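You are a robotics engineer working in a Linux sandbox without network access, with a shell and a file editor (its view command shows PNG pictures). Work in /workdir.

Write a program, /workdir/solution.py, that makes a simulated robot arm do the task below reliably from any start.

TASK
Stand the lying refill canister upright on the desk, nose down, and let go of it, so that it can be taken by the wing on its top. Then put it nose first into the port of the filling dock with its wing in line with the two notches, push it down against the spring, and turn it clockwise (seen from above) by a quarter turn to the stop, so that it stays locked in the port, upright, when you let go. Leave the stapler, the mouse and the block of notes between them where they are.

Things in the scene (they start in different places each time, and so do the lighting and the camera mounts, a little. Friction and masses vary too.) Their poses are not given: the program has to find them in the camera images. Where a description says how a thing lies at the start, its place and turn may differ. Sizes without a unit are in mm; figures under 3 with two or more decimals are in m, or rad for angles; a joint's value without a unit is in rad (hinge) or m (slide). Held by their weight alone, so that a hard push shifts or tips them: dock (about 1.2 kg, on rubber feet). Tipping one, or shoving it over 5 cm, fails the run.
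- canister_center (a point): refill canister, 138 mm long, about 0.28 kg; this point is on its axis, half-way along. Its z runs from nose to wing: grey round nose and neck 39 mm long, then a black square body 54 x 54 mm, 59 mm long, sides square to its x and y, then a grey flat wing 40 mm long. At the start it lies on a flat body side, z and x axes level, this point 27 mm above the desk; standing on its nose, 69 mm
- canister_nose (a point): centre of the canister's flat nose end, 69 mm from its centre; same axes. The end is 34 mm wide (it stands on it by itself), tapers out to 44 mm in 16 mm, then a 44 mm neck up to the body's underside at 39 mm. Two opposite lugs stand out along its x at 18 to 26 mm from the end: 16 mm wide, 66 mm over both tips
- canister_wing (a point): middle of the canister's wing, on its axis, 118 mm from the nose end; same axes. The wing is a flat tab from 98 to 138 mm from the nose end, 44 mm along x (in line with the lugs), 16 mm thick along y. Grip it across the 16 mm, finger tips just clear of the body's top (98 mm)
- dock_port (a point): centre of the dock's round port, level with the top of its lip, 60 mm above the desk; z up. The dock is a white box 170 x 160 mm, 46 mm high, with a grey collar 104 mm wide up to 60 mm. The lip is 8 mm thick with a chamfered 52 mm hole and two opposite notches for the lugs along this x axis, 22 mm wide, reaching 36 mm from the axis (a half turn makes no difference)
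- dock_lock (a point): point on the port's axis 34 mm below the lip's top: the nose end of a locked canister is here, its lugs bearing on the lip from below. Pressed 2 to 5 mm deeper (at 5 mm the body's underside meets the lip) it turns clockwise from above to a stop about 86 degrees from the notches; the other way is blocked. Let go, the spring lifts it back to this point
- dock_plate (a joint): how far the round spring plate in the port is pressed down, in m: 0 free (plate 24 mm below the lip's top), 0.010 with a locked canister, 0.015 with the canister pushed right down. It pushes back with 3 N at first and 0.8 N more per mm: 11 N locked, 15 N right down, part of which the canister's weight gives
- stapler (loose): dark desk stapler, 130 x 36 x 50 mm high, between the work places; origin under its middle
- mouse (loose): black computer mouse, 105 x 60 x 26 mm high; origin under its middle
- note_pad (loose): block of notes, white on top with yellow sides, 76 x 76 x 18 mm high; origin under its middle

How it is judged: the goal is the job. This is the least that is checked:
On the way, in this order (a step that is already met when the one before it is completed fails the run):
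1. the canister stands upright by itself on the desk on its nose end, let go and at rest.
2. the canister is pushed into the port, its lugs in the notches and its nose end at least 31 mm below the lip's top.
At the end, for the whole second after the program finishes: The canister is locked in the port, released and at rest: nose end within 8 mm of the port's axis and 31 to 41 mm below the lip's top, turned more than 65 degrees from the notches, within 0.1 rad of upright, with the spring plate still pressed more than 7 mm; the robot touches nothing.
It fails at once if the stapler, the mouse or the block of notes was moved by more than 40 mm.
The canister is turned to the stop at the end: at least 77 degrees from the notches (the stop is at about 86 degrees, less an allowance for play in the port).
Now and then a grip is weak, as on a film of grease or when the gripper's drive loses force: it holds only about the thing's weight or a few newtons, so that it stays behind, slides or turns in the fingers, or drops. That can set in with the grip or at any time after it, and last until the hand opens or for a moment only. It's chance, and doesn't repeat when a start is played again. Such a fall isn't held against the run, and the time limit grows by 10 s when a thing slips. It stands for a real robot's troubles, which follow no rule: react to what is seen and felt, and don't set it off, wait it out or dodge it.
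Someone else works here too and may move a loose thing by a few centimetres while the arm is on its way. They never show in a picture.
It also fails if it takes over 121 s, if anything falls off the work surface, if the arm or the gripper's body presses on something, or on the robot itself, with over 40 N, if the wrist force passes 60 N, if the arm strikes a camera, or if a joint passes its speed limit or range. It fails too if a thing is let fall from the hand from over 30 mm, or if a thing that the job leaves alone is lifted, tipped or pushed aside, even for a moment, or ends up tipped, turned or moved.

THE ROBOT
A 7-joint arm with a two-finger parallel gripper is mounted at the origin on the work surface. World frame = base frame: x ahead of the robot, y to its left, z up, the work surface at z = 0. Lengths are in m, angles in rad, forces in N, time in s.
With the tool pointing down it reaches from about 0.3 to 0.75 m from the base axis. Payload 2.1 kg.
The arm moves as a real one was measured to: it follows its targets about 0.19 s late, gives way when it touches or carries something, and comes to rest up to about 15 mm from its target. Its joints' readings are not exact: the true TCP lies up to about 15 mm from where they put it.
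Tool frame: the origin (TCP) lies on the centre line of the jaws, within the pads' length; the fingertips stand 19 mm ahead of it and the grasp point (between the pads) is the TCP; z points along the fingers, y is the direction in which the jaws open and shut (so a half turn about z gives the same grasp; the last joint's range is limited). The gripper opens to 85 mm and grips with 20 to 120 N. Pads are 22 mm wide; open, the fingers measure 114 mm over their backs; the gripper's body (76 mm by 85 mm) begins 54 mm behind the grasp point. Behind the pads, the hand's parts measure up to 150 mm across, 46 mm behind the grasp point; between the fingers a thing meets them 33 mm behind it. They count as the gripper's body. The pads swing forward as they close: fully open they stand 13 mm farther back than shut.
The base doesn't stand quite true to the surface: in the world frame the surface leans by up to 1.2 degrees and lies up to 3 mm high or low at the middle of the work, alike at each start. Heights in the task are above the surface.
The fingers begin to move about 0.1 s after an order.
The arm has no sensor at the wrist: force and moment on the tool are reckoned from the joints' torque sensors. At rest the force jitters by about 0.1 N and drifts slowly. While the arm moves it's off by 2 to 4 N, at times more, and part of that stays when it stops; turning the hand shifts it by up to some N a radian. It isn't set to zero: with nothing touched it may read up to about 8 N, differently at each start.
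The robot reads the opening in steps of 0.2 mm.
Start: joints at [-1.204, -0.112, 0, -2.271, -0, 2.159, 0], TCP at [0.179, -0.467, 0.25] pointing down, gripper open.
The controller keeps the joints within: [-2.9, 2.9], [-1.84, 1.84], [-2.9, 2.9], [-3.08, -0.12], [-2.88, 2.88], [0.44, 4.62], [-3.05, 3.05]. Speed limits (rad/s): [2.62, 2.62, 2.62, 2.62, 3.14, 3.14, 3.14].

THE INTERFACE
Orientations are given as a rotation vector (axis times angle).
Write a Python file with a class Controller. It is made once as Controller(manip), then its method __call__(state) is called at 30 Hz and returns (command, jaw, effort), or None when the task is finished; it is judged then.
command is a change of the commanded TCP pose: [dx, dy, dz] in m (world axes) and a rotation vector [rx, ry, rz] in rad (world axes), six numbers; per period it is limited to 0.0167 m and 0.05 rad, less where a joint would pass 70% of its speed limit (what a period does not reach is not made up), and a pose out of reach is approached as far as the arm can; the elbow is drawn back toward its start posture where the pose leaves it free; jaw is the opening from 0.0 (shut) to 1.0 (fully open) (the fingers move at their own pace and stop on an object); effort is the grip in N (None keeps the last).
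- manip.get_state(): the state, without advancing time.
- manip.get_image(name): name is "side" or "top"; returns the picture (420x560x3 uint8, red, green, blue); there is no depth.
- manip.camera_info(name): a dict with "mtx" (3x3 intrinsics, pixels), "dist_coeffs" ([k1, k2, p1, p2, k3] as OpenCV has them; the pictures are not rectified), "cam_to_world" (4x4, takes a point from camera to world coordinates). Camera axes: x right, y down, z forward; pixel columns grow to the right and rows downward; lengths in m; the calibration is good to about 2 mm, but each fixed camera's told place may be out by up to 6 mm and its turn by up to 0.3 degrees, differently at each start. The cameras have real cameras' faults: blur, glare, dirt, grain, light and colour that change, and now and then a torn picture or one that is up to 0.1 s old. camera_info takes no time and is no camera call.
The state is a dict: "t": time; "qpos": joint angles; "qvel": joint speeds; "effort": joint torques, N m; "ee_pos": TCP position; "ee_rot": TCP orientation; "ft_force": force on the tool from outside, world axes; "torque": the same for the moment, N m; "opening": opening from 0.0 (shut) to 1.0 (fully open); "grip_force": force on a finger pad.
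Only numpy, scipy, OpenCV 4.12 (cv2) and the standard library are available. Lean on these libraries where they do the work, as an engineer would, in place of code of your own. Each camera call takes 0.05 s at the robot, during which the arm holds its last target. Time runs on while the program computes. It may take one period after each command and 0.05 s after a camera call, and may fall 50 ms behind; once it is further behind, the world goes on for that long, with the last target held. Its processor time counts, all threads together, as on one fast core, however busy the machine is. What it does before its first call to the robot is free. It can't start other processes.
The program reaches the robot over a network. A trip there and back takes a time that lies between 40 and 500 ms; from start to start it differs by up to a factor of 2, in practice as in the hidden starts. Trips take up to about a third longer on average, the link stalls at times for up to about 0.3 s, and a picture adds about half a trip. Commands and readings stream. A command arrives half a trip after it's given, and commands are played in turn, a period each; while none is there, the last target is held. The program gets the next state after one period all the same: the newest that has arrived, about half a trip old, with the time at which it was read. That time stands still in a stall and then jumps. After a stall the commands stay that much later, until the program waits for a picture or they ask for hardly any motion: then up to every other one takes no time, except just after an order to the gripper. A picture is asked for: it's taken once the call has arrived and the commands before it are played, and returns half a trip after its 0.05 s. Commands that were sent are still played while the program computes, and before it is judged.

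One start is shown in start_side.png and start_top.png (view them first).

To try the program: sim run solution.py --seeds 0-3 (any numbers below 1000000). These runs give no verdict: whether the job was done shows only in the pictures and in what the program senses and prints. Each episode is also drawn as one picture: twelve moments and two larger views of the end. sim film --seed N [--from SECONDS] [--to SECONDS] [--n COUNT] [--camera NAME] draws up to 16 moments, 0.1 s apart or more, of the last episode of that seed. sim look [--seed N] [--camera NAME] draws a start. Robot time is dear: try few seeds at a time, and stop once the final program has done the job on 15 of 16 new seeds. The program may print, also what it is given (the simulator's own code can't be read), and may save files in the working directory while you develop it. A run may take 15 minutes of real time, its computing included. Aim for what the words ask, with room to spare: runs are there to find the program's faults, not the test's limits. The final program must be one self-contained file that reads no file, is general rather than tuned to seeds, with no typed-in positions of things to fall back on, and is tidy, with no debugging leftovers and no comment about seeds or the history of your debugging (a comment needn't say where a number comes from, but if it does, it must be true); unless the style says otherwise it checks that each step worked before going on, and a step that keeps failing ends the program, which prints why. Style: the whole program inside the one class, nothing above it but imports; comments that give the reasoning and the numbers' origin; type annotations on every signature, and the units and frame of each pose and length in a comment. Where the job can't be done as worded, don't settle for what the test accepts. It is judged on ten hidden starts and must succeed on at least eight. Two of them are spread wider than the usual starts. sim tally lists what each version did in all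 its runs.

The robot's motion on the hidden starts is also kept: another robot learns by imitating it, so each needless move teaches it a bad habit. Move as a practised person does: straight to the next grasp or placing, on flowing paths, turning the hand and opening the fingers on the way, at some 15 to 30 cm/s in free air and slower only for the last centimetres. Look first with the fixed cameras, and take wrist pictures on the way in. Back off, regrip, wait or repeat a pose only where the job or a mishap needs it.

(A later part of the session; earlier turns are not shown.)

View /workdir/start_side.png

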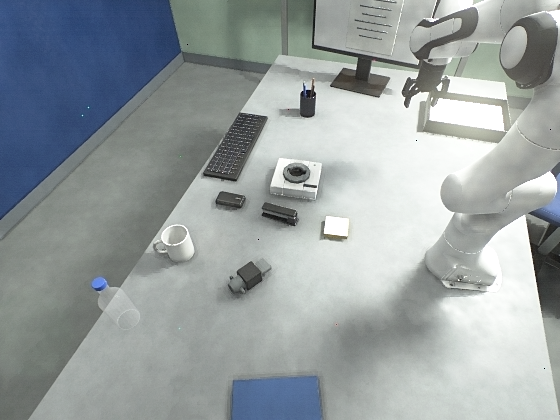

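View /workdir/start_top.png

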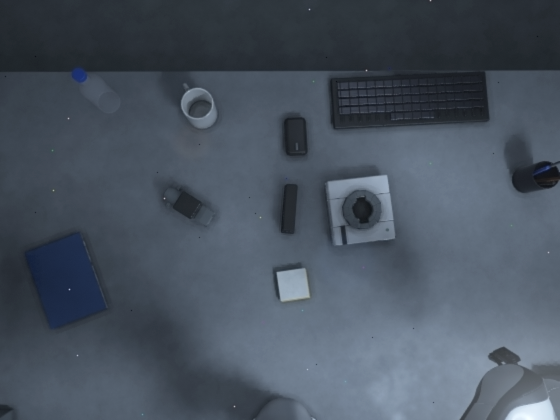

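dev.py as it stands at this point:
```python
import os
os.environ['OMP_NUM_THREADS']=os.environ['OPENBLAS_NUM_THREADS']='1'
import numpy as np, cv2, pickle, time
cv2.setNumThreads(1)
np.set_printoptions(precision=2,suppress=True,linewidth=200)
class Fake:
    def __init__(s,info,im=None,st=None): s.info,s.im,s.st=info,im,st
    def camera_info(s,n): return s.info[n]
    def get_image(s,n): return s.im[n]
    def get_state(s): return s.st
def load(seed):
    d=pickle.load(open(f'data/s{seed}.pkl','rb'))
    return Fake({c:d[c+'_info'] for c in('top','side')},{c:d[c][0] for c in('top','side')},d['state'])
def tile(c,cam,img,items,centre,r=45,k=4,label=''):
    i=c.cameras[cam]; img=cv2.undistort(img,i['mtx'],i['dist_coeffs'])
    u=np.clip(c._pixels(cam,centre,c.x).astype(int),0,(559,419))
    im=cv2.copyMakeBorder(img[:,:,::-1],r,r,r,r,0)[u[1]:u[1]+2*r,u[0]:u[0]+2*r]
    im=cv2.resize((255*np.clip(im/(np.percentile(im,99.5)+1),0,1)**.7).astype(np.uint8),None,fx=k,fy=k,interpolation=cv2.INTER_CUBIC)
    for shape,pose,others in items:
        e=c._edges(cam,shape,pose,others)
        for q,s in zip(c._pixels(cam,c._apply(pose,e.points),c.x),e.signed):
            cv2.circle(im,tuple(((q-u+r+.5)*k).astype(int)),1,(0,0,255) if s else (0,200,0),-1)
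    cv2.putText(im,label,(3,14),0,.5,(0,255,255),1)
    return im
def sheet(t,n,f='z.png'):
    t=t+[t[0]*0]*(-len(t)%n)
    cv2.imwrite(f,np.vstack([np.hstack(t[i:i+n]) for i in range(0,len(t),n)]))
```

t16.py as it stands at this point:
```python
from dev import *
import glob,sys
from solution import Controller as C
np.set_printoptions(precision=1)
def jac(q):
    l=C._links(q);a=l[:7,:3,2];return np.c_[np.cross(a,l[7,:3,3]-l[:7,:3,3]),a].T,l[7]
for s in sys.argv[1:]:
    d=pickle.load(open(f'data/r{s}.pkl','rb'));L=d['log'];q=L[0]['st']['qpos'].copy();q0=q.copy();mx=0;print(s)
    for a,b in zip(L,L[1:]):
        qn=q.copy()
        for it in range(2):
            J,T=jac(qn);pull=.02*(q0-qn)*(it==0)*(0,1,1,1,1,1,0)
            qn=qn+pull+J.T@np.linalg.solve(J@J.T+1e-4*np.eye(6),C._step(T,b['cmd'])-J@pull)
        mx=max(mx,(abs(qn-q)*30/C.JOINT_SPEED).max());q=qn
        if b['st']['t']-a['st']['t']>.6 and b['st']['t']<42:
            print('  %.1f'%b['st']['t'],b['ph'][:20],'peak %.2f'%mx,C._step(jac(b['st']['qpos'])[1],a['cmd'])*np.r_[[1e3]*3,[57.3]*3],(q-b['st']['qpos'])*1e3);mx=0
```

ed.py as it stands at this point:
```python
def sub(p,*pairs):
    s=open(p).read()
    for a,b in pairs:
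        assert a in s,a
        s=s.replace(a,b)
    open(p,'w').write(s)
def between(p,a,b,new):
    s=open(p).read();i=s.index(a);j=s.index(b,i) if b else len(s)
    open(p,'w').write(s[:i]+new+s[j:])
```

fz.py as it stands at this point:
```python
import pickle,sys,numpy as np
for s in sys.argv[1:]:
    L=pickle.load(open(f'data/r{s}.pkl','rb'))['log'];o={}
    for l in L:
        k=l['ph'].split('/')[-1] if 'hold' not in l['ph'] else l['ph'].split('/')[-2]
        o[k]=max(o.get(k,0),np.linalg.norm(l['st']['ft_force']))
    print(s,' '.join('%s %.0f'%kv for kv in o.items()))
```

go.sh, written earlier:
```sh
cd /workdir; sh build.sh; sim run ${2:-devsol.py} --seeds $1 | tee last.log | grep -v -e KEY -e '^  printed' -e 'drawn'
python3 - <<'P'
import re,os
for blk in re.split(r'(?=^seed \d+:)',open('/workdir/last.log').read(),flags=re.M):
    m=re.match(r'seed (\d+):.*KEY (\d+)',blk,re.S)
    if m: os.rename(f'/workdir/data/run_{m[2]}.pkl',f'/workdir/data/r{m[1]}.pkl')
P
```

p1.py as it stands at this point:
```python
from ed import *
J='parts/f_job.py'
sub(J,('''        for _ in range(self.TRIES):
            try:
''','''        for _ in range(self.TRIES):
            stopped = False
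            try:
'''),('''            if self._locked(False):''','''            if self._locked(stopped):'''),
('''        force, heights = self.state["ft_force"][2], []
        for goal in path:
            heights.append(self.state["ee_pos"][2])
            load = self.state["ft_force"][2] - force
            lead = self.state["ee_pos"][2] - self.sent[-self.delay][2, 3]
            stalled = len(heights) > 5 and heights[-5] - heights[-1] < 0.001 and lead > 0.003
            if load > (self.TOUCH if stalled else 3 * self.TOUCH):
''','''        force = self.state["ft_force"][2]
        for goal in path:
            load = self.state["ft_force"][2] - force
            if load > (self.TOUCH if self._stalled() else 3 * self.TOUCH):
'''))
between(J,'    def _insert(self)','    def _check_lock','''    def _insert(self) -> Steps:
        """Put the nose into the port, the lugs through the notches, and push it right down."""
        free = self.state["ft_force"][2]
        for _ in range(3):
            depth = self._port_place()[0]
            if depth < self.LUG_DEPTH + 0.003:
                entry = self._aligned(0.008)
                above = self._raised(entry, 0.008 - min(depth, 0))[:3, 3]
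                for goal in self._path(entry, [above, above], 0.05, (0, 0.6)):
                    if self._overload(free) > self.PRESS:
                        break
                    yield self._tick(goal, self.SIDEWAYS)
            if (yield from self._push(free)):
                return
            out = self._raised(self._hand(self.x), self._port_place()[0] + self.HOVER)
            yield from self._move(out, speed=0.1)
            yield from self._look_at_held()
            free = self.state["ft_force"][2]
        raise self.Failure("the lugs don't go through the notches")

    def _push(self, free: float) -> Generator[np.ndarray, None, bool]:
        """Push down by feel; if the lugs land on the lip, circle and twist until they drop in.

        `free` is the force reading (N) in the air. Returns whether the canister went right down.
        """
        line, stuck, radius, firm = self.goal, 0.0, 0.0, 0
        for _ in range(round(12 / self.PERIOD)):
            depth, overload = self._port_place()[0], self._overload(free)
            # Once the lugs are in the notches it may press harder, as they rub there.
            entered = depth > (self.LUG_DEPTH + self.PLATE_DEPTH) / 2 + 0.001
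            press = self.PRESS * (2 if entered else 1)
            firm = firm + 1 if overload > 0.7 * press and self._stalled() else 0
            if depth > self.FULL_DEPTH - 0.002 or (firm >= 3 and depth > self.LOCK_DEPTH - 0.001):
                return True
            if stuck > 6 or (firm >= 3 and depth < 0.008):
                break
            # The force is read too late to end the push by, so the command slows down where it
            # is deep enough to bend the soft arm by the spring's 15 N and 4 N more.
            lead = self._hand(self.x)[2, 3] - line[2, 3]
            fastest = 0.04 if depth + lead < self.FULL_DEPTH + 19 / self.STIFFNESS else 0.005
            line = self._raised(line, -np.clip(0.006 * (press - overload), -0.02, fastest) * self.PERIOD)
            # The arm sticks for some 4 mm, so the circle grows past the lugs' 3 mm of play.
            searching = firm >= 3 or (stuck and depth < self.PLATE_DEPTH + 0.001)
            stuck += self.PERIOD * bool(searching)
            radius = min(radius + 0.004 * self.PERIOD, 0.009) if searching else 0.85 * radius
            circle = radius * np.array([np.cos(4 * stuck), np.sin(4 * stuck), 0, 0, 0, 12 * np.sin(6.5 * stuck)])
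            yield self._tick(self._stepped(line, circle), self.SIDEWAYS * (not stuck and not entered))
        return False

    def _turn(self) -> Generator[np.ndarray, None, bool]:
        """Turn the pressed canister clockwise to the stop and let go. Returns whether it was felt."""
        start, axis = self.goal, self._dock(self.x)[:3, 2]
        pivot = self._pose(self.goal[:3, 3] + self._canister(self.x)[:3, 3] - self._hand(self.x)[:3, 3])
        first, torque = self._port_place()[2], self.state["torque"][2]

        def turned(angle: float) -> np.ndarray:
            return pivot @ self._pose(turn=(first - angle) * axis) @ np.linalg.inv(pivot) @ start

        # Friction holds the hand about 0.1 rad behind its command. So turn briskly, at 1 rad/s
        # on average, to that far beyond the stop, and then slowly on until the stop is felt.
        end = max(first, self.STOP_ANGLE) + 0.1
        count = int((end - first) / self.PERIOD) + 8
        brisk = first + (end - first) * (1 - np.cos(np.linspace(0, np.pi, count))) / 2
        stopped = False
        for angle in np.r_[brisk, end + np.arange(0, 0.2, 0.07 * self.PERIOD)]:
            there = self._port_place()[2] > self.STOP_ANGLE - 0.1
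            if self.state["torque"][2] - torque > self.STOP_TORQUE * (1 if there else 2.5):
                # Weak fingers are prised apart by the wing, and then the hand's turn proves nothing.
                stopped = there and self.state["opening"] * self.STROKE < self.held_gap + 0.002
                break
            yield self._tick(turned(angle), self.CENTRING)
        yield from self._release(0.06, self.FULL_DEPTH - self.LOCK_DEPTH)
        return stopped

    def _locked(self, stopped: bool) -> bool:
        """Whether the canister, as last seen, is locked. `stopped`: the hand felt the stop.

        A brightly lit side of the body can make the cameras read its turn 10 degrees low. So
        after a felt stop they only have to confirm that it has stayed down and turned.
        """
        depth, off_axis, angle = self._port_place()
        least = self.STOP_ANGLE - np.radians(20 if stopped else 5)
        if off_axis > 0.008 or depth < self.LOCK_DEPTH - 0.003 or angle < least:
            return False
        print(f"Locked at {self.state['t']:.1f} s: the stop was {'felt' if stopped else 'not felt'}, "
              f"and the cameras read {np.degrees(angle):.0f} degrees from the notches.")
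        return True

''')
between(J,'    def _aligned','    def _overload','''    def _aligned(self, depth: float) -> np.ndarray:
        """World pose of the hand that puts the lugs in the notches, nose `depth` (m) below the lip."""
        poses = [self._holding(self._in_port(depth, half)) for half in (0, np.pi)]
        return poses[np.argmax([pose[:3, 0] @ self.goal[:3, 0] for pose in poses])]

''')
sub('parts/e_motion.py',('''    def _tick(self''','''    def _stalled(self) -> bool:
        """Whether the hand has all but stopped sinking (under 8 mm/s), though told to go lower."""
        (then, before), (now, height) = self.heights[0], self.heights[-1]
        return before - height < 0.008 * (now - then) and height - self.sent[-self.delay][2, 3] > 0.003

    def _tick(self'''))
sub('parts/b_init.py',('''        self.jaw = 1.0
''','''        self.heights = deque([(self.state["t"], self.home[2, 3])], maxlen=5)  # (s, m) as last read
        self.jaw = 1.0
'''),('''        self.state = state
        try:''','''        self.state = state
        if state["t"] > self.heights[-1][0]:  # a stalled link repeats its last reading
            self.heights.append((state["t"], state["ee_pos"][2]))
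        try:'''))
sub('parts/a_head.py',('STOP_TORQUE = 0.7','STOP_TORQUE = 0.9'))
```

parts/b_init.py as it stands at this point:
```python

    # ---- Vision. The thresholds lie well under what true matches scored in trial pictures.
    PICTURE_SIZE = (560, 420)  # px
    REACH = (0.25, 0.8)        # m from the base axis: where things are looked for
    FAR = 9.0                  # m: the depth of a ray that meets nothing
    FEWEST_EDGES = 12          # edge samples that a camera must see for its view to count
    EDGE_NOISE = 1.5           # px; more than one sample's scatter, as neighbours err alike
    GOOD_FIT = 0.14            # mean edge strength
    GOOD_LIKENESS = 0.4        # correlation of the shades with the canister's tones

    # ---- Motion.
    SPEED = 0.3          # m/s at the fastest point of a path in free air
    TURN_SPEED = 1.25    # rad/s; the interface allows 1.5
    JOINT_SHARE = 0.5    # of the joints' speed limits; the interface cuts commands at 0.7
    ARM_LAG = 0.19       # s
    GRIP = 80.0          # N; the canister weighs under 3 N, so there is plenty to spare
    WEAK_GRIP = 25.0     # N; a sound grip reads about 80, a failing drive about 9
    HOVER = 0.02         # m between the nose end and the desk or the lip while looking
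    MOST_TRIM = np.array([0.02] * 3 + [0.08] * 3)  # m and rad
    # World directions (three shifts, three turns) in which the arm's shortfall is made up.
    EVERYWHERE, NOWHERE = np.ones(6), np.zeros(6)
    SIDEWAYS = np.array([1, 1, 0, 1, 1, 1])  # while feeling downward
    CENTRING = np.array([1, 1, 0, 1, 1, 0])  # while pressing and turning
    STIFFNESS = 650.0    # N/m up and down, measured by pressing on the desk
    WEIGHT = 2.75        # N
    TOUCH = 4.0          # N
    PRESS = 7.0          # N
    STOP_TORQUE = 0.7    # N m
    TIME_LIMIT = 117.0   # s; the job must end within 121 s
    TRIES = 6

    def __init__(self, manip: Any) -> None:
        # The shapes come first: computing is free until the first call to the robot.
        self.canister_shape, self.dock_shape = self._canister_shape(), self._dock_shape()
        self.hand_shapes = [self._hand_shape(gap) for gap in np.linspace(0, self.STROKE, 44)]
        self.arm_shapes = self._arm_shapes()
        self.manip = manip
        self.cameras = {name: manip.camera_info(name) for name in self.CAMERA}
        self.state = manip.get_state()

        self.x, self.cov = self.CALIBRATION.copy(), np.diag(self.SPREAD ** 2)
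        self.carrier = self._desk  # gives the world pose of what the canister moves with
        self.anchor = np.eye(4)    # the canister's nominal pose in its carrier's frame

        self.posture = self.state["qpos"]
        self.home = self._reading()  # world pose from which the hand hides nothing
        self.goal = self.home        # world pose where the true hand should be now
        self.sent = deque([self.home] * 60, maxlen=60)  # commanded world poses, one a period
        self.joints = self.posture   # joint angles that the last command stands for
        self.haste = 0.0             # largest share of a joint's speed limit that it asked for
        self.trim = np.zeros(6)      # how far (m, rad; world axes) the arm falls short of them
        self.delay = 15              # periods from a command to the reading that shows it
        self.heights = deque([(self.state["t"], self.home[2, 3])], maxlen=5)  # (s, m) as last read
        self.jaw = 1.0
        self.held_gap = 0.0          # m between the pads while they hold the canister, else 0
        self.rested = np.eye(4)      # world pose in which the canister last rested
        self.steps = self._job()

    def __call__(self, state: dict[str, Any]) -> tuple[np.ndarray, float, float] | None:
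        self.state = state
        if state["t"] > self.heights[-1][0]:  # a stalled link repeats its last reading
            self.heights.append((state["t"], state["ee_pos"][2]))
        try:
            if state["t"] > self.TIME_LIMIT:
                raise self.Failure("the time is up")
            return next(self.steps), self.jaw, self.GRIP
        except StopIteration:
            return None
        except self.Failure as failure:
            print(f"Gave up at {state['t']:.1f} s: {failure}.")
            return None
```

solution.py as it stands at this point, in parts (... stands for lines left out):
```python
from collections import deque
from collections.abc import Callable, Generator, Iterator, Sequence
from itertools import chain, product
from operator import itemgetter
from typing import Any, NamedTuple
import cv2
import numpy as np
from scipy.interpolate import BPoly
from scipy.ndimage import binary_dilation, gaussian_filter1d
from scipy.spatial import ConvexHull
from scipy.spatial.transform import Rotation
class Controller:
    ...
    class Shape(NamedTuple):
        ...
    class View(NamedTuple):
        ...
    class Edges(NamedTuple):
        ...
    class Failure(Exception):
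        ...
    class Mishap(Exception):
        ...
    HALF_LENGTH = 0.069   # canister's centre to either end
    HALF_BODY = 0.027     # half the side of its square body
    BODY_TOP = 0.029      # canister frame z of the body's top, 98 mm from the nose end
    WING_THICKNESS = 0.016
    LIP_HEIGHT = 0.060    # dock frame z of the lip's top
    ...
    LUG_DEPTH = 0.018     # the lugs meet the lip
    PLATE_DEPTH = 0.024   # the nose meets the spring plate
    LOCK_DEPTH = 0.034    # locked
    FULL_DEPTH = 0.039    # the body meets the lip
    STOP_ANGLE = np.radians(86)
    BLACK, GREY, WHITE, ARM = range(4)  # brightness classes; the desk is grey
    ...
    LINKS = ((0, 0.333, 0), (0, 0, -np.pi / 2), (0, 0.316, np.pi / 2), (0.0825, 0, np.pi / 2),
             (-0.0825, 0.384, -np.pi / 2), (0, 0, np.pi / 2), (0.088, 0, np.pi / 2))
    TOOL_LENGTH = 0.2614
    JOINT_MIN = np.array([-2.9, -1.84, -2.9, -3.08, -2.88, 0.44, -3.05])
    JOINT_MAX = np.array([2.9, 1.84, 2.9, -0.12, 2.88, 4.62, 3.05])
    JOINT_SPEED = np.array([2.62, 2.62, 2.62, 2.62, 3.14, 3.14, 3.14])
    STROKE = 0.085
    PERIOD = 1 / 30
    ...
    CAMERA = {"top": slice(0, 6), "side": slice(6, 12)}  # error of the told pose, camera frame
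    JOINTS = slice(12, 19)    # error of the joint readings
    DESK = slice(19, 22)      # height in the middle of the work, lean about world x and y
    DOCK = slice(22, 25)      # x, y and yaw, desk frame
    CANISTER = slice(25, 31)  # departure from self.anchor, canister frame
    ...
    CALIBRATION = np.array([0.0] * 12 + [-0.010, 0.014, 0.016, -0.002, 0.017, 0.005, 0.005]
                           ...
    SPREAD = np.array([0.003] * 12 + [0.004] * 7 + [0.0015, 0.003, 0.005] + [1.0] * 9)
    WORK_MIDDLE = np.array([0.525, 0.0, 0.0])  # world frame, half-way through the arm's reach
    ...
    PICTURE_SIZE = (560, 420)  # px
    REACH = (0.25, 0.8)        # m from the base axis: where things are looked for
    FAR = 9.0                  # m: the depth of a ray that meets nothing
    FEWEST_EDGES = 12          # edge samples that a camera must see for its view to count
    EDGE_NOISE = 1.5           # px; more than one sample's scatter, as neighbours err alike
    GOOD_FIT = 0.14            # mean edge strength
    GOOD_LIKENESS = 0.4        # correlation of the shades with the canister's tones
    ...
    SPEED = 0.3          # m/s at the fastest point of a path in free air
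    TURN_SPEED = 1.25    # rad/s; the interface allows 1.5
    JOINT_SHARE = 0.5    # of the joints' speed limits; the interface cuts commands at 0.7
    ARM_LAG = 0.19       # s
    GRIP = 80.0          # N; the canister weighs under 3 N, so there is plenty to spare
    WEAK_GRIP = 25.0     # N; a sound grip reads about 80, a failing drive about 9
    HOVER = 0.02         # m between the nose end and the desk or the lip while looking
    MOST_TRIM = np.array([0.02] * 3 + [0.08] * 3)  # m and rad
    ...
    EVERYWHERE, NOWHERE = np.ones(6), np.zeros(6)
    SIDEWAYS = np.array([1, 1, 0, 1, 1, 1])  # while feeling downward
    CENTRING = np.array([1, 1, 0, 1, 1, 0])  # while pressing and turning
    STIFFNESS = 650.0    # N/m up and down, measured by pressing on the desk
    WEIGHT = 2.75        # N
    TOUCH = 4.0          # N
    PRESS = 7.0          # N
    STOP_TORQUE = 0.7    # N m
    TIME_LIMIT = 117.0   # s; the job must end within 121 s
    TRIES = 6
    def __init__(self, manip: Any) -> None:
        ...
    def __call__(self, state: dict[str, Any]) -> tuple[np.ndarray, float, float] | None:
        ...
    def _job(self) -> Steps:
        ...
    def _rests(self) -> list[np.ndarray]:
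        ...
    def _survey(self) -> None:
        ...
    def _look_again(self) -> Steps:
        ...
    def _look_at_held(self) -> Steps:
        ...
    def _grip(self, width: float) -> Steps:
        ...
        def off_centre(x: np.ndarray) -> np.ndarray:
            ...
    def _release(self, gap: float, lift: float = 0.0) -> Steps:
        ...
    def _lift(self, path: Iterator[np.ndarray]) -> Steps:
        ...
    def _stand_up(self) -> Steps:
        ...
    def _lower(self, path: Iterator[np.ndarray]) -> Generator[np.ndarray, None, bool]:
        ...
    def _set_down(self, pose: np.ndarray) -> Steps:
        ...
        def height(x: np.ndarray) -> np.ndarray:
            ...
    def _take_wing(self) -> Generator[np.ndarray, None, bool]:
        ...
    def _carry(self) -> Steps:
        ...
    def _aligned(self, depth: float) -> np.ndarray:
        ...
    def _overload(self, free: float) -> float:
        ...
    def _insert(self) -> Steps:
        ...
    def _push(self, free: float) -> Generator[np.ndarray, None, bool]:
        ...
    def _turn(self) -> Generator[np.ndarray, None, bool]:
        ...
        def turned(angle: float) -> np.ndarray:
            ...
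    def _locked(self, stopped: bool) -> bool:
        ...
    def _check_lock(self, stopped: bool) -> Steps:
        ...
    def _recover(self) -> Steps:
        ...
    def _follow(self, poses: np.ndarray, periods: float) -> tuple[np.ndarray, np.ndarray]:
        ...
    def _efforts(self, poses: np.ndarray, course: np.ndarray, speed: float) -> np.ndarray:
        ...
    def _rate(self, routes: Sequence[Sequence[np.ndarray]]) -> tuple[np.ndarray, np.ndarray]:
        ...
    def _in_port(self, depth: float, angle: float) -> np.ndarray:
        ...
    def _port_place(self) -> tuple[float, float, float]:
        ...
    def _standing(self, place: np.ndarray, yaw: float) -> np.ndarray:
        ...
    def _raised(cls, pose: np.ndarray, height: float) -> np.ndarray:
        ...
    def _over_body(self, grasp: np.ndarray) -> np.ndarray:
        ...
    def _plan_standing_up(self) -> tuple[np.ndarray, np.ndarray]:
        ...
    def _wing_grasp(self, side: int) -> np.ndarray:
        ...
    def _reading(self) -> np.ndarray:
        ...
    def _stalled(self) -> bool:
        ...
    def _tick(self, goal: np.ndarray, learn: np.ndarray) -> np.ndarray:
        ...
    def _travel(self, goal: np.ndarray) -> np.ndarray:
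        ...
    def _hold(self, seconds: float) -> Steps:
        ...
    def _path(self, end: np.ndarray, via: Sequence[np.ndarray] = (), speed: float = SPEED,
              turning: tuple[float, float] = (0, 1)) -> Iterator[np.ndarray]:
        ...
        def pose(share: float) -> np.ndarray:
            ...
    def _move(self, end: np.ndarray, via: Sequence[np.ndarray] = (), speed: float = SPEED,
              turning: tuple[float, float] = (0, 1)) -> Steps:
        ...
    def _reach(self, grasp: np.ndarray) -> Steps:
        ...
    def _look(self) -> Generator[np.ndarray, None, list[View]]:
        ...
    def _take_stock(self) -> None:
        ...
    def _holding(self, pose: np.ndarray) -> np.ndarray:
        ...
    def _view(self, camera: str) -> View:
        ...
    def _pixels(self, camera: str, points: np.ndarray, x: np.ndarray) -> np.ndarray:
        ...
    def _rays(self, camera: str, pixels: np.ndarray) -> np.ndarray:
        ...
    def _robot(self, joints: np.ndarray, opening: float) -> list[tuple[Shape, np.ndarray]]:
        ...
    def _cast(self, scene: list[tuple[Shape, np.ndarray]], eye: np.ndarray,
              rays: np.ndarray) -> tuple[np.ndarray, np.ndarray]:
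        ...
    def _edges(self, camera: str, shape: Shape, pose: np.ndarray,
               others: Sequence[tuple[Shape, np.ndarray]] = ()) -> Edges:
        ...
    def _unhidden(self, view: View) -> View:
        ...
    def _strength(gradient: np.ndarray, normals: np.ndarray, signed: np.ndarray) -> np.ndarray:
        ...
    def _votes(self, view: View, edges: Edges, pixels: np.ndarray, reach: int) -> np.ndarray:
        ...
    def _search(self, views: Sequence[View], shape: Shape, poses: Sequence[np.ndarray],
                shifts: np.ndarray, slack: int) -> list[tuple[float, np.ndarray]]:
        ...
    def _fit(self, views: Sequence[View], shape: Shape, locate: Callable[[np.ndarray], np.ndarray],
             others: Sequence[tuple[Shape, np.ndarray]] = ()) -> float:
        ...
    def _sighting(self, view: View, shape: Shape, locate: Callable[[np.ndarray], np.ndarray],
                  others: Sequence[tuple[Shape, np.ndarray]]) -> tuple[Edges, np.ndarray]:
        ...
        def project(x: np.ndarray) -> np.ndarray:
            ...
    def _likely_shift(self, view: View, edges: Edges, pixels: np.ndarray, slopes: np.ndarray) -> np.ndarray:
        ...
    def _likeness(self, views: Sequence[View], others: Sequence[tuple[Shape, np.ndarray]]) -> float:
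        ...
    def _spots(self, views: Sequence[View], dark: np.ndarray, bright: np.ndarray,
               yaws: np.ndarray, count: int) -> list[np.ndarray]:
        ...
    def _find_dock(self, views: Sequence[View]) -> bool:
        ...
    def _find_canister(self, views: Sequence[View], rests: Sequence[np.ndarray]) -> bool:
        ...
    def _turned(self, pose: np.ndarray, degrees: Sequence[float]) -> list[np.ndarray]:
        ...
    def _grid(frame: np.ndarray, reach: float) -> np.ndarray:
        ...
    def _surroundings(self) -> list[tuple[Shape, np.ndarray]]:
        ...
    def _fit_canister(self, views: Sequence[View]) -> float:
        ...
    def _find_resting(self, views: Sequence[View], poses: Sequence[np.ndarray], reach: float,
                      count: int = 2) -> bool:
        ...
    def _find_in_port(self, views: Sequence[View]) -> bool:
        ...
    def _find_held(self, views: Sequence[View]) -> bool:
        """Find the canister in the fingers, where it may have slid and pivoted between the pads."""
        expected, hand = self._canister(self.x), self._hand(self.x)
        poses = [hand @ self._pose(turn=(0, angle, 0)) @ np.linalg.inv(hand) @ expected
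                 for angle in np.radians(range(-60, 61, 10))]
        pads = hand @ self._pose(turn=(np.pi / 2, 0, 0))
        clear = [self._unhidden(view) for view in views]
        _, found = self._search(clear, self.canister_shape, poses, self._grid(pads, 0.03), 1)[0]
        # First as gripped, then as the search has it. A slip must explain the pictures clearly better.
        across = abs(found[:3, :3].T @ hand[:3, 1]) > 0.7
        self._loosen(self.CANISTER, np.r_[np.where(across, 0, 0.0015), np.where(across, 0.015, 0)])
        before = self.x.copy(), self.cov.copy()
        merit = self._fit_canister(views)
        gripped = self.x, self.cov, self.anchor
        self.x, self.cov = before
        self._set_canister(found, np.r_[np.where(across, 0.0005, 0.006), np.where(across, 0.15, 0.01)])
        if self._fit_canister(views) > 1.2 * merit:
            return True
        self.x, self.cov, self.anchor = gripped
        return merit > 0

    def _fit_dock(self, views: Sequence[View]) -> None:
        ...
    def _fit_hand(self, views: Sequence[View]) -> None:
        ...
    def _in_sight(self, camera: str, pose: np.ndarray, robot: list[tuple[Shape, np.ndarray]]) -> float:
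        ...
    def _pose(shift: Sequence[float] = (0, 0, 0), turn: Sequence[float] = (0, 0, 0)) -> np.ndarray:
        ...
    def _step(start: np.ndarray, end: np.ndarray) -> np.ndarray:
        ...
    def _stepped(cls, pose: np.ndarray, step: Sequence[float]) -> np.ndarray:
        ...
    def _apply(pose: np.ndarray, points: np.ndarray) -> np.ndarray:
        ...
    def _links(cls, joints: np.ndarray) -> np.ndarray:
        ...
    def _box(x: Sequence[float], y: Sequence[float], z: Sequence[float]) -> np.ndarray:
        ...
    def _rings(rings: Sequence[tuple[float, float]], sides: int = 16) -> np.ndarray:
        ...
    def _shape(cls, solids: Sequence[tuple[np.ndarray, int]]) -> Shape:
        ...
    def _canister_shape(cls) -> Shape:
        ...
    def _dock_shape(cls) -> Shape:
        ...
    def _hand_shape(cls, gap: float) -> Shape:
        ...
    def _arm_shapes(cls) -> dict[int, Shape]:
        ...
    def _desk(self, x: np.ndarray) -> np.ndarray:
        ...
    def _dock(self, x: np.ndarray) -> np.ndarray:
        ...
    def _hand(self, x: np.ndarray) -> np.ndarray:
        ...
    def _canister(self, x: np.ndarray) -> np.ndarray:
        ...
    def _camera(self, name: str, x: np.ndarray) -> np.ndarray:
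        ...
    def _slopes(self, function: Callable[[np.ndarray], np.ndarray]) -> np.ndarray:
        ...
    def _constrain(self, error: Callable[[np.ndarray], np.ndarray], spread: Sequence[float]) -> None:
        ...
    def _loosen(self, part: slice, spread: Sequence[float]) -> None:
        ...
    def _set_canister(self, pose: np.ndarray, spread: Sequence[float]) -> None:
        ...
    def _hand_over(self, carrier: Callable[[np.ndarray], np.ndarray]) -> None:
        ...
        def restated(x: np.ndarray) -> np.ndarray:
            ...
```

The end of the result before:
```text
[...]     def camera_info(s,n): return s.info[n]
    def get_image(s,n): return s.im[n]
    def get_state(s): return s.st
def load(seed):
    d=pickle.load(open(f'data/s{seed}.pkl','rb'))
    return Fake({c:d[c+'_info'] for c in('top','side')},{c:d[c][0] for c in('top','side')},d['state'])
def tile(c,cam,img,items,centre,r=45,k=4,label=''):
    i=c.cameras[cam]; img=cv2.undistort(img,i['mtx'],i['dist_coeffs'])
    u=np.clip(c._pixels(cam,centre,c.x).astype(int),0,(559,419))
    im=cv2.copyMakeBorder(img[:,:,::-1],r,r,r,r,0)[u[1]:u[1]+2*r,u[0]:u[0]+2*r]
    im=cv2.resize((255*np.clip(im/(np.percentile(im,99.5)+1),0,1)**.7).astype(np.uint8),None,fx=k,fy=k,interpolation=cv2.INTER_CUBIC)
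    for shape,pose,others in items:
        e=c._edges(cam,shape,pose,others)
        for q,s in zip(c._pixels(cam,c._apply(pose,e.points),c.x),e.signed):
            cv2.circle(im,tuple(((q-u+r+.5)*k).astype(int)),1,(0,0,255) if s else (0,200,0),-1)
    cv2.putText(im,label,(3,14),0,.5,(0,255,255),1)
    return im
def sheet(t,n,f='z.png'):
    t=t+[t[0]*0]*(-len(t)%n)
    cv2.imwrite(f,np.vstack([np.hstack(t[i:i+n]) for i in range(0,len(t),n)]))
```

```bash
cd /workdir && cat > t15.py <<'EOF'
from dev import *
from solution import Controller as C
np.set_printoptions(precision=1)
for seed in (13,16,20,21,22,23,24,25):
    d=pickle.load(open(f'data/r{seed}.pkl','rb'));c=C(Fake(d['info'],None,d['log'][0]['st']))
    e=[e for e in d['ev'] if e['n']=='_find_held'][1]
    c.x,c.cov,c.anchor=[z.copy() for z in e['post'][:3]];c.carrier=c._hand;c.state=e['st']
    def rel(x):
        P=np.linalg.inv(c._dock(x))@c._canister(x);return np.r_[P[:3,3]-.045*P[:3,2],np.arctan2(P[1,0],P[0,0])*.03]
    S=c._slopes(rel);sd=lambda cov:np.sqrt(np.diag(S@cov@S.T))*1e3
    info=np.linalg.inv(c.cov);v=C.View('top',None,None);n=[]
    su=c._surroundings();can=(c.canister_shape,c._canister(c.x))
    for sh,loc,o in((c.canister_shape,c._canister,su),(su[0][0],c._hand,su[1:]+[can]),(c.dock_shape,c._dock,su[:-1]+[can])):
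        ed,sl=c._sighting(v,sh,loc,o);rows=np.einsum('nd,ndk->nk',ed.normals,sl);n.append(ed.weights.sum())
        if n[-1]>12: info+=rows.T*(.35*ed.weights)@rows/1.5**2
    D=c._dock(c.x);los=D[:3,:3].T@(D[:3,3]-c._camera('side',c.x)[:3,3]);los/=np.linalg.norm(los)
    print(seed,e['cams'],D[:2,3]*1e3,'los',los,'sight top %.2f'%c._in_sight('top',can[1],su[:-1]),np.array(n),sd(c.cov),sd(np.linalg.inv(info)))
    o=[];L=d['log'];full=[]
    for l in L:
        c.x,c.anchor,c.carrier,c.state=l['x'],l['anchor'],getattr(c,l['carrier']),l['st']
        if l['ph'].startswith('insert'):
            dp,_,a=c._port_place();o.append((dp*1e3,*rel(c.x)[:2]*1e3,a*57.3))
        if l['ph']=='turn': full.append((c._port_place()[0]*1e3,*rel(c.x)[:2]*1e3))
    o=np.array(o);i=np.argmax(o[:,0]>15.5);j=np.argmax(o[:,0]>22.5)
    print('    at lip',o[i],'through',o[j],'ticks',j-i,'full',np.max(full,0)[0].round(1),'turn mean',np.mean(full,0)[1:])
print(c.cameras['top']['cam_to_world'][:3,3]*1e3,c.cameras['side']['cam_to_world'][:3,3]*1e3)
EOF
python3 t15.py
```

```text
13 ['side'] [ 607.3 -288.3] los [-0.4  0.6 -0.7] sight top 0.00 [0. 0. 0.] [1.8 1.2 1.8 0.2] [1.8 1.2 1.8 0.2]
    at lip [15.8 -0.  -0.4 -0.1] through [22.8  0.2 -0.   0. ] ticks 12 full 40.1 turn mean [-1.2  1.1]
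16 ['side'] [ 579.  -221.1] los [-0.3  0.7 -0.7] sight top 0.00 [0. 0. 0.] [1.6 1.5 1.8 0.2] [1.6 1.5 1.8 0.2]
    at lip [16.3 -0.8 -2.5 -0.1] through [23.  -0.2 -1.6 -0. ] ticks 8 full 40.3 turn mean [-0.7  1. ]
20 ['side'] [ 513. -177.] los [-0.2  0.7 -0.7] sight top 0.00 [ 0.   0.  32.1] [1.5 1.1 1.8 0.2] [1.5 1.1 1.8 0.2]
    at lip [16.4  0.5 -0.6  0. ] through [22.6  0.3 -0.3  0. ] ticks 6 full 40.0 turn mean [-2.3 -0. ]
21 ['side'] [591.6 237.4] los [-0.4  0.3 -0.9] sight top 0.04 [ 2.4  5.3 79.9] [2.  1.1 1.9 0.2] [2.  1.1 1.9 0.2]
    at lip [16.2 -2.3 -0.3 -0.4] through [22.9  2.6 -2.2 -3.3] ticks 86 full 39.2 turn mean [0.  0.1]
22 ['side'] [ 594.9 -173.9] los [ 0.1 -0.7 -0.7] sight top 0.00 [0. 0. 0.] [1.6 1.4 1.8 0.2] [1.6 1.4 1.8 0.2]
    at lip [16.1  0.9  2.2  0. ] through [24.2  0.6  0.7  0.2] ticks 6 full 40.3 turn mean [ 0.6 -1.1]
23 ['side'] [623.2 236.1] los [-0.4  0.3 -0.8] sight top 0.00 [  0.    6.3 111.4] [1.9 1.  1.7 0.2] [1.9 1.  1.7 0.2]
    at lip [16.8 -1.3  1.7 -0. ] through [22.8 -1.4  1.9 -0.1] ticks 5 full 39.5 turn mean [-1.3 -0.1]
24 ['side'] [ 632.7 -184.9] los [-0.2  0.7 -0.7] sight top 0.00 [0. 0. 0.] [1.6 1.1 1.7 0.2] [1.6 1.1 1.7 0.2]
    at lip [16.7 -0.2 -0.6 -0.5] through [24.2 -0.1  1.  -3.2] ticks 130 full 41.6 turn mean [-0.9  1.5]
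25 ['side'] [632.8 156.8] los [-0.3  0.4 -0.8] sight top 0.00 [ 0.  10.2 73.6] [1.8 1.4 2.  0.2] [1.8 1.4 2.  0.2]
    at lip [15.8 -1.8  0.9 -0.1] through [23.7  4.7 -2.2  1.1] ticks 141 full 38.1 turn mean [-0.9 -2.1]
[ 466.    -3.2 1262.2] [310.2 715.1 968.1]
```

```bash
cd /workdir && cat > t16.py <<'EOF'
from dev import *
import re
np.set_printoptions(precision=1)
src=open('solution.py').read()
for name,new in(('as is','np.where(across, 0, 0.0015), np.where(across, 0.015, 0)'),('.5','np.where(across, 0, 0.0005), np.where(across, 0.015, 0)'),('0','np.where(across, 0, 0.0), np.where(across, 0.005, 0)')):
  ns={};exec(src.replace('np.where(across, 0, 0.0015), np.where(across, 0.015, 0)',new),ns);C=ns['Controller'];print(name)
  for seed in (13,16,20,21,22,23,24,25):
    d=pickle.load(open(f'data/r{seed}.pkl','rb'));m=Fake(d['info'],None,d['log'][0]['st']);c=C(m)
    e=[e for e in d['ev'] if e['n']=='_find_held'][1]
    c.x,c.cov,c.anchor=[z.copy() for z in e['pre'][:3]];c.carrier=c._hand;m.st=c.state=e['st'];c.held_gap=.015
    m.im={n:im for n,im,_ in d['pics'][e['npic']-len(e['cams']):e['npic']]}
    def rel():
        P=np.linalg.inv(c._dock(c.x))@c._canister(c.x);return np.r_[(P[:3,3]-.045*P[:3,2])[:2],c._port_place()[0]]*1e3
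    L=d['log'];T=[l for l in L if l['ph']=='turn'][:70];I=[l for l in L if l['ph'].startswith('insert')]
    def at():
        o=[]
        for l in I: c.state=l['st'];o.append(rel())
        o=np.array(o);f=[]
        for l in T: c.state=l['st'];f.append(rel())
        c.state=e['st'];return o[np.argmax(o[:,2]>15.5)][:2],np.max(f,0)[2:]
    a=at();c._find_held([c._view(n) for n in e['cams']]);print(seed,'before',*a,'after',*at(),'tilt',np.degrees((np.linalg.inv(c._hand(c.x))@c._canister(c.x))[:2,2]))
EOF
python3 t16.py
```

```text
as is
13 before [-2.2 -0.8] [40.8] after [-0.  -0.4] [40.1] tilt [-0.  0.]
16 before [-2.2 -3.2] [41.2] after [-0.8 -2.5] [40.3] tilt [-0.3 -0. ]
20 before [ 1.4 -0.6] [40.3] after [ 0.5 -0.6] [40.] tilt [-0.3  0. ]
21 before [-3.3 -0.7] [39.5] after [-2.3 -0.3] [39.1] tilt [0.4 0. ]
22 before [-0.8  2.1] [40.5] after [0.9 2.2] [40.3] tilt [-0.5  0. ]
23 before [-2.8  1.4] [39.9] after [-1.3  1.7] [39.8] tilt [-0.2 -0. ]
24 before [-1.5 -0.7] [41.2] after [-0.2 -0.6] [41.3] tilt [-0.2 -0. ]
25 before [-5.2  0.9] [37.6] after [-1.8  0.9] [38.1] tilt [-0.4  0. ]
.5
13 before [-2.2 -0.8] [40.8] after [-0.6 -0.4] [40.4] tilt [-0.  0.]
16 before [-2.2 -3.2] [41.2] after [ 0.2 -2.8] [38.3] tilt [-0.2  0. ]
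20 before [ 1.4 -0.6] [40.3] after [ 0.7 -0.6] [40.1] tilt [-0.3  0. ]
21 before [-3.3 -0.7] [39.5] after [-2.4 -0.3] [39.3] tilt [0.4 0. ]
22 before [-0.8  2.1] [40.5] after [0.8 2.3] [40.4] tilt [-0.5  0. ]
23 before [-2.8  1.4] [39.9] after [-1.5  1.7] [39.8] tilt [-0.1 -0. ]
24 before [-1.5 -0.7] [41.2] after [-0.4 -0.6] [41.2] tilt [-0.2 -0. ]
25 before [-5.2  0.9] [37.6] after [-1.9  0.8] [37.8] tilt [-0.4  0. ]
0
13 before [-2.2 -0.8] [40.8] after [-0.7 -0.4] [40.4] tilt [-0.1  0. ]
16 before [-2.2 -3.2] [41.2] after [ 0.2 -2.8] [38.3] tilt [-0.2  0. ]
20 before [ 1.4 -0.6] [40.3] after [ 0.8 -0.6] [40.1] tilt [-0.2  0. ]
21 before [-3.3 -0.7] [39.5] after [-2.4 -0.3] [39.3] tilt [0.4 0. ]
22 before [-0.8  2.1] [40.5] after [0.8 2.3] [40.4] tilt [-0.5  0. ]
23 before [-2.8  1.4] [39.9] after [-1.6  1.7] [39.8] tilt [-0.1 -0. ]
24 before [-1.5 -0.7] [41.2] after [-0.5 -0.6] [41.2] tilt [-0.2 -0. ]
25 before [-5.2  0.9] [37.6] after [-2.   0.8] [37.7] tilt [-0.2  0. ]
```

```bash
cd /workdir && cat > p1.py <<'EOF'
from ed import *
J='parts/f_job.py'
between(J,'    def _insert(self)','    def _locked','''    def _insert(self) -> Steps:
        """Put the nose into the port, the lugs through the notches, and push it right down."""
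        for _ in range(3):
            free, depth = self.state["ft_force"][2], self._port_place()[0]
            line = self.goal
            if depth < self.LUG_DEPTH + 0.003:
                line = self._aligned(0.004)
                above = self._raised(line, 0.004 - min(depth, 0))[:3, 3]
                for goal in self._path(line, [above, above], 0.05, (0, 0.6)):
                    if self._overload(free) > self.PRESS:
                        break
                    yield self._tick(goal, self.SIDEWAYS)
            if (yield from self._push(line, free)):
                return
            on_lip = abs(self._port_place()[0] - self.LUG_DEPTH) < 0.008
            if on_lip and (yield from self._seek_notches()):
                if (yield from self._push(self._aligned(self.LUG_DEPTH + self.LIGHT_LEAD), free)):
                    return
            out = self._raised(self._hand(self.x), self._port_place()[0] + self.HOVER)
            yield from self._move(out, speed=0.1)
            yield from self._look_at_held()
        raise self.Failure("the lugs don't go through the notches")

    def _push(self, line: np.ndarray, free: float) -> Generator[np.ndarray, None, bool]:
        """Push straight down by feel from a world pose. Returns whether the canister got right down.

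        `free` is the force reading (N) in the air.
        """
        aside, firm = self._step(line, self.goal), 0
        for _ in range(round(8 / self.PERIOD)):
            (depth, off_axis, _), overload = self._port_place(), self._overload(free)
            # Once the lugs are in the notches it may press harder, as they rub there.
            entered = depth > self.PLATE_DEPTH - 0.002
            press = self.PRESS * (2 if entered else 1)
            firm = firm + 1 if overload > 0.7 * press and self._stalled() else 0
            if depth > self.FULL_DEPTH - 0.002 and overload > -0.5 * self.PRESS:
                return True
            if firm >= 3:
                return depth > self.LOCK_DEPTH
            # The force is read too late to end the push by, so the command slows down where it
            # is deep enough to bend the soft arm by the spring's 15 N and 7 N more. It also slows
            # down ahead of the lip while the nose is off centre by over half the lugs' play.
            ordered = depth + self._hand(self.x)[2, 3] - line[2, 3]
            fastest = 0.015 if ordered < self.LUG_DEPTH and off_axis > 0.0015 else 0.045
            if ordered > self.FULL_DEPTH + (15 + self.PRESS) / self.STIFFNESS:
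                fastest = 0.005
            line = self._raised(line, -np.clip(0.007 * (press - overload), -0.02, fastest) * self.PERIOD)
            aside *= 0.85
            yield self._tick(self._stepped(line, aside), self.SIDEWAYS * (depth < self.LUG_DEPTH - 0.002))
        return False

    def _seek_notches(self) -> Generator[np.ndarray, None, bool]:
        """With the lugs on the lip, slide and twist lightly. Returns whether they dropped in."""
        def too_deep(x: np.ndarray) -> np.ndarray:
            height = (np.linalg.inv(self._dock(x)) @ self._canister(x))[2, 3:]
            return self.LIP_HEIGHT + self.HALF_LENGTH - height - self.LUG_DEPTH

        # The touch tells the true height, and with it the place along the side camera's line of
        # sight. A larger surprise means that the canister has slid in the fingers.
        if abs(too_deep(self.x)[0]) < 0.004:
            self._constrain(too_deep, (0.001,))
        landed = self._port_place()[0]
        start, line = self.goal, self._aligned(landed + self.LIGHT_LEAD)
        x, y, _ = self._dock(self.x)[:3, 3] - self._apply(self._canister(self.x), np.array([0, 0, -0.05]))
        for time in np.arange(0, 7, self.PERIOD):
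            if self._port_place()[0] > landed + 0.0025:
                return True
            # Lean toward the port's axis, then all around. Friction holds the arm for some 4 mm,
            # so the circle grows well past the lugs' 3 mm of play; the twisting eases it.
            heading = np.arctan2(y, x) + 3 * max(time - 1.2, 0)
            radius = min(0.015 * time, 0.006 + 0.001 * time)
            search = (radius * np.cos(heading), radius * np.sin(heading), 0, 0, 0, 0.09 * np.sin(7 * time))
            eased = self._stepped(start, min(time / 0.4, 1) * self._step(start, line))
            yield self._tick(self._stepped(eased, search), self.NOWHERE)
        return False

    def _turn(self) -> Generator[np.ndarray, None, bool]:
        """Turn the pressed canister clockwise to the stop and let go. Returns whether it got there.

        The hand's angle decides: the torque reading drifts by over 1 N m as the hand turns, and
        less than that may already turn the whole dock.
        """
        start, axis = self.goal, self._dock(self.x)[:3, 2]
        pivot = self._pose(start[:3, 3] + self._canister(self.x)[:3, 3] - self._hand(self.x)[:3, 3])
        first = self._port_place()[2] - self._step(self._hand(self.x), start)[3:] @ axis

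        # Friction holds the hand about 0.1 rad behind its command. So turn briskly, at 1 rad/s
        # on average, to that far beyond the stop, and then slowly on until the hand is there.
        end = max(first, self.STOP_ANGLE) + 0.1
        count = int((end - first) / self.PERIOD) + 8
        brisk = (end - first) * (1 - np.cos(np.linspace(0, np.pi, count))) / 2
        there = False
        for tick, turn in enumerate(np.r_[brisk, brisk[-1] + np.arange(0, 0.15, 0.05 * self.PERIOD)]):
            there = tick >= count and self._port_place()[2] > self.STOP_ANGLE - 0.02
            if there:
                break
            goal = pivot @ self._pose(turn=-turn * axis) @ np.linalg.inv(pivot) @ start
            yield self._tick(goal, self.CENTRING)
        # Weak fingers are prised apart by the wing, and then the hand's turn proves nothing.
        there = there and self.state["opening"] * self.STROKE < self.held_gap + 0.002
        yield from self._release(0.06, self.FULL_DEPTH - self.LOCK_DEPTH)
        return there

''')
between(J,'    def _locked','    def _check_lock','''    def _locked(self, turned: bool) -> bool:
        """Whether the canister, as last seen, is locked. `turned`: the hand took it to the stop.

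        A brightly lit side of the body can make the cameras read its turn 10 degrees low. So
        if the hand got there, they only have to confirm that it has stayed down and turned.
        """
        depth, off_axis, angle = self._port_place()
        least = self.STOP_ANGLE - np.radians(20 if turned else 5)
        if off_axis > 0.008 or depth < self.LOCK_DEPTH - 0.003 or angle < least:
            return False
        print(f"Locked at {self.state['t']:.1f} s; the cameras read a turn of {np.degrees(angle):.0f} degrees.")
        return True

''')
s=open(J).read().replace('stopped','turned');open(J,'w').write(s)
sub('parts/b_init.py',('    STOP_TORQUE = 0.7    # N m\n','    LIGHT_LEAD = 0.011   # m\n'))
EOF
python3 p1.py; sed -n 1,32p parts/b_init.py; sh go.sh 24-27; python3 summ.py 24 25 26 27; python3 fz.py 24 25 26 27; grep drawn last.log
```

```text

    # ---- Vision. The thresholds lie well under what true matches scored in trial pictures.
    PICTURE_SIZE = (560, 420)  # px
    REACH = (0.25, 0.8)        # m from the base axis: where things are looked for
    FAR = 9.0                  # m: the depth of a ray that meets nothing
    FEWEST_EDGES = 12          # edge samples that a camera must see for its view to count
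    EDGE_NOISE = 1.5           # px; more than one sample's scatter, as neighbours err alike
    GOOD_FIT = 0.14            # mean edge strength
    GOOD_LIKENESS = 0.4        # correlation of the shades with the canister's tones

    # ---- Motion.
    SPEED = 0.3          # m/s at the fastest point of a path in free air
    TURN_SPEED = 1.25    # rad/s; the interface allows 1.5
    JOINT_SHARE = 0.5    # of the joints' speed limits; the interface cuts commands at 0.7
    ARM_LAG = 0.19       # s
    GRIP = 80.0          # N; the canister weighs under 3 N, so there is plenty to spare
    WEAK_GRIP = 25.0     # N; a sound grip reads about 80, a failing drive about 9
    HOVER = 0.02         # m between the nose end and the desk or the lip while looking
    MOST_TRIM = np.array([0.02] * 3 + [0.08] * 3)  # m and rad
    # World directions (three shifts, three turns) in which the arm's shortfall is made up.
    EVERYWHERE, NOWHERE = np.ones(6), np.zeros(6)
    SIDEWAYS = np.array([1, 1, 0, 1, 1, 1])  # while feeling downward
    CENTRING = np.array([1, 1, 0, 1, 1, 0])  # while pressing and turning
    STIFFNESS = 650.0    # N/m up and down, measured by pressing on the desk
    WEIGHT = 2.75        # N
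    TOUCH = 4.0          # N
    PRESS = 7.0          # N
    LIGHT_LEAD = 0.011   # m
    TIME_LIMIT = 117.0   # s; the job must end within 121 s
    TRIES = 6

    def __init__(self, manip: Any) -> None:
seed 24: ran (35.98 s, 1.63 s of it while the program computed)
  peaks (forces smoothed over 0.04 s; joint_speed as a share of its limit): {'wrist_N': 19.58, 'joint_speed': 0.5}; upsets: ['canister was moved 35 mm at 4.6 s']
    Locked at 34.3 s; the cameras read a turn of 87 degrees.
seed 25: ran (32.0 s, 1.5 s of it while the program computed)
  peaks (forces smoothed over 0.04 s; joint_speed as a share of its limit): {'wrist_N': 18.52, 'joint_speed': 0.53}
    Locked at 30.5 s; the cameras read a turn of 85 degrees.
seed 26: ran (30.19 s, 1.48 s of it while the program computed)
  peaks (forces smoothed over 0.04 s; joint_speed as a share of its limit): {'wrist_N': 19.72, 'joint_speed': 0.5}
    Locked at 28.6 s; the cameras read a turn of 82 degrees.
seed 27: ran (50.93 s, 1.57 s of it while the program computed)
  peaks (forces smoothed over 0.04 s; joint_speed as a share of its limit): {'wrist_N': 22.7, 'joint_speed': 0.53}; upsets: ['canister was moved 32 mm at 4.0 s']
    At 23.5 s the grip went weak.
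    Locked at 49.2 s; the cameras read a turn of 85 degrees.
4 run
24 delay 20 move 0.0 | reach 5.3 | grip 8.5 | [err [0.6 0.7 2.5]] lift 9.6 | set_down 11.9 | release 15.3 | move 16.4 | reach 18.8 | grip 21.0 | [err [-5.7 -0.2  2.2]] lift 22.0 | insert 24.4 | turn 29.0 | release 31.4 | check_lock 32.5
   off at depth -10,0,8,16,30: [3.9 2.2 0.4 0.1 0.3] t on lip 0.1 depth 41.6 off max 3.0 angle 89.4 tq 0.9
   resting True c0.39 L0.82 c0.39 L0.82 c0.30 L0.81 c0.28 L0.80 c0.20 L0.27 c0.17 L0.26 dc 
   1.1 ts h0.45 dh[-0.6  0.2 -0.6] 
   6.5 ts h0.43 dh[-1.3  0.7 -0.9] resting True c0.45 L0.82 c0.44 L0.82 dc[-31.2 -14.2   0.2   0.   -0.    0.1] 
   13.2 ts h0.41 dh[-0.6  0.8  0.1] held True c0.32 L0.66 c0.35 L0.67 dc[ 0.1  0.5 -0.3 -0.   0.   0. ] 
   19.5 s h0.35 dh[0.1 0.  0. ] resting True c0.33 L0.58 c0.30 L0.58 dc[ 2.2  1.3 -0.  -0.  -0.   0.7] 
   25.2 s h0.23 dh[-0.1 -0.2 -0.1] held True c0.40 L0.64 c0.40 L0.63 dc[-1.1 -0.2 -0.  -0.   0.   0. ] 
   34.3 s h0.39 dh[0.1 0.3 0.4] resting True c0.30 L0.71 c0.28 L0.70 c0.32 L0.72 dc[   2.5    0.1    7.3   -0.8    0.9 -178.7] 
   dq [-8.2 14.3 16.4 -2.7 19.2  3.7  5.2 -3.6  8.9  8.1]
25 delay 16 move 0.0 | reach 3.5 | grip 6.0 | [err [ 3.1 -4.5  4. ]] lift 6.8 | set_down 9.5 | release 12.3 | move 13.2 | reach 15.5 | grip 18.1 | [err [-1.4  0.4  1.7]] lift 18.8 | insert 21.5 | turn 25.9 | release 28.0 | check_lock 28.9
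   off at depth -10,0,8,16,30: [2.4 3.8 1.7 0.6 0.4] t on lip 0.2 depth 38.3 off max 3.2 angle 88.3 tq 1.1
   resting True c0.25 L0.74 c0.19 L0.73 c0.18 L0.40 c0.18 L0.42 c0.18 L0.63 c0.17 L0.66 dc 
   0.7 ts h0.41 dh[-2.  -1.1  0.7] 
   4.3 ts h0.48 dh[1.1 0.7 0.6] resting True c0.28 L0.77 c0.28 L0.78 dc[-0.8  0.6  0.1  0.  -0.   1.9] 
   10.5 ts h0.41 dh[ 0.1  1.6 -0.5] held True c0.37 L0.67 c0.40 L0.69 dc[-0.8 -0.1 -0.1  0.7 -1.  -0. ] 
   15.9 s h0.33 dh[ 0.8 -0.   0.3] resting True c0.50 L0.78 c0.50 L0.77 dc[ 6.5  1.2 -0.1  0.   0.   0.3] 
   22.0 s h0.34 dh[-0.2  0.7  0. ] held True c0.39 L0.70 c0.42 L0.69 dc[-2.8  0.7 -0.3  0.   0.2  0. ] 
   30.5 s h0.36 dh[-0. -0.  0.] resting True c0.38 L0.79 c0.35 L0.79 c0.36 L0.79 dc[ 1.4 -3.2  3.7 -0.4  0.3  2.6] 
   dq [-8.6 12.9 15.  -1.5 15.6  6.3  5.1 -3.9  8.   8.1]
26 delay 16 move 0.0 | reach 3.8 | grip 6.4 | [err [ 3.1 -1.   1.7]] lift 7.1 | set_down 9.6 | release 12.3 | move 13.3 | reach 15.7 | grip 17.5 | [err [-4.9 -0.1  3.1]] lift 18.2 | insert 20.4 | turn 24.0 | release 26.1 | check_lock 27.1
   off at depth -10,0,8,16,30: [2.  1.5 1.9 1.9 2.9] t on lip 0.2 depth 40.6 off max 4.0 angle 89.4 tq 0.3
   resting True c0.32 L0.82 c0.24 L0.81 c0.32 L0.82 c0.19 L0.79 c0.15 L0.59 c0.14 L0.60 dc 
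   0.7 ts h0.49 dh[-0.7  0.1 -0.3] 
   4.7 ts h0.48 dh[-1.4 -0.9 -0.9] resting True c0.33 L0.80 c0.32 L0.81 dc[ 0.  -0.2 -0.2  0.   0.  -1.4] 
   10.5 ts h0.29 dh[-0.5 -0.  -1.7] held True c0.33 L0.67 c0.36 L0.70 dc[-0.4  2.7  0.9 -0.6 -0.2  0. ] 
   16.2 s h0.54 dh[ 0.1 -0.1  0. ] resting True c0.43 L0.75 c0.42 L0.74 dc[ 0.3  0.4 -0.  -0.   0.  -1. ] 
   20.9 s h0.23 dh[-0.2  0.2  0. ] held True c0.31 L0.57 c0.32 L0.60 dc[-0.3  0.4 -0.5  0.1 -0.1  0. ] 
   28.6 s h0.45 dh[ 0.1 -0.1  0.1] resting True c0.33 L0.69 c0.34 L0.70 c0.35 L0.70 dc[   0.1    3.     6.5   -1.2    2.2 -174. ] 
   dq [-10.7  15.8  13.2  -2.4  17.9   3.5   5.7  -3.9  11.5   9.7]
27 delay 20 move 0.0 | reach 5.1 | grip 8.9 | [err [ 1.2 -0.8  1.5]] lift 9.8 | set_down 12.1 | release 14.6 | move 15.6 | reach 17.9 | grip 20.1 | [err [-5.1  0.4  3.8]] lift 21.0 | recover 23.5 | move 25.3 | reach 26.9 | grip 28.8 | [err [-0.1 -0.3  1.5]] lift 29.7 | insert 31.6 | turn 43.8 | release 46.2 | check_lock 47.4
   off at depth -10,0,8,16,30: [2.4 1.7 3.8 3.3 2.4] t on lip 7.0 depth 39.4 off max 3.7 angle 89.6 tq 0.9
   resting True c0.36 L0.69 c0.26 L0.70 c0.16 L0.39 c0.12 L0.33 c0.14 L0.55 c0.15 L0.52 dc 
   1.1 ts h0.36 dh[-0.3 -0.5  0.5] 
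   6.4 ts h0.42 dh[ 0.  -0.3 -0.3] resting True c0.31 L0.74 c0.32 L0.73 dc[-26.4  17.9   0.1  -0.   -0.    0.7] 
   12.9 t h0.23 dh[-1.8  1.7 -0.4] held True c0.48 L0.58 c0.58 L0.64 dc[-0.1  1.4 -0.8  1.6 -0.1 -0.1] 
   18.6 s h0.39 dh[-0.2  0.1  0.2] resting True c0.27 L0.60 c0.26 L0.63 dc[ 6.1 -9.2 -0.1  0.1 -0.   6.4] 
   26.0 s h0.49 dh[-0.   0.1  0.2] resting True c0.26 L0.61 c0.27 L0.59 dc[-8.3  2.7  0.  -0.  -0.1  2.5] 
   27.4 s h0.38 dh[-0.  -0.   0.1] resting True c0.26 L0.63 c0.22 L0.47 dc[ 1.9 -4.   0.   0.  -0.   1.4] 
   32.3 s h0.32 dh[-0.  -0.1  0.1] held True c0.34 L0.61 c0.39 L0.66 dc[-3.8  0.5  2.2 -0.1 -0.2 -0. ] 
   49.2 s h0.33 dh[0.  0.1 0.2] resting True c0.32 L0.67 c0.29 L0.68 c0.32 L0.66 dc[   0.9   -5.4    5.3   -1.2    2.  -177.2] 
   dq [-9.6 12.6 17.5 -1.2 24.1  3.4  4.4 -3.2  8.2  8. ]
24 move 7 look 5 reach 6 grip 13 lift 6 lower 9 release 20 insert 3 push 12 turn 21  3
25 move 5 look 5 reach 4 grip 18 lift 8 lower 5 release 17 insert 6 push 13 turn 20  3
26 move 5 look 5 reach 5 grip 18 lift 9 lower 5 release 18 insert 7 push 9 turn 19  4
27 move 9 look 8 reach 9 grip 10 lift 10 lower 10 release 25 recover 4 insert 6 push 13 seek_notches 18 turn 25  3
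seed 24 drawn, picture: /workdir/pics/film_37_24.png
seed 25 drawn, picture: /workdir/pics/film_37_25.png
seed 26 drawn, picture: /workdir/pics/film_37_26.png
seed 27 drawn, picture: /workdir/pics/film_37_27.png
```

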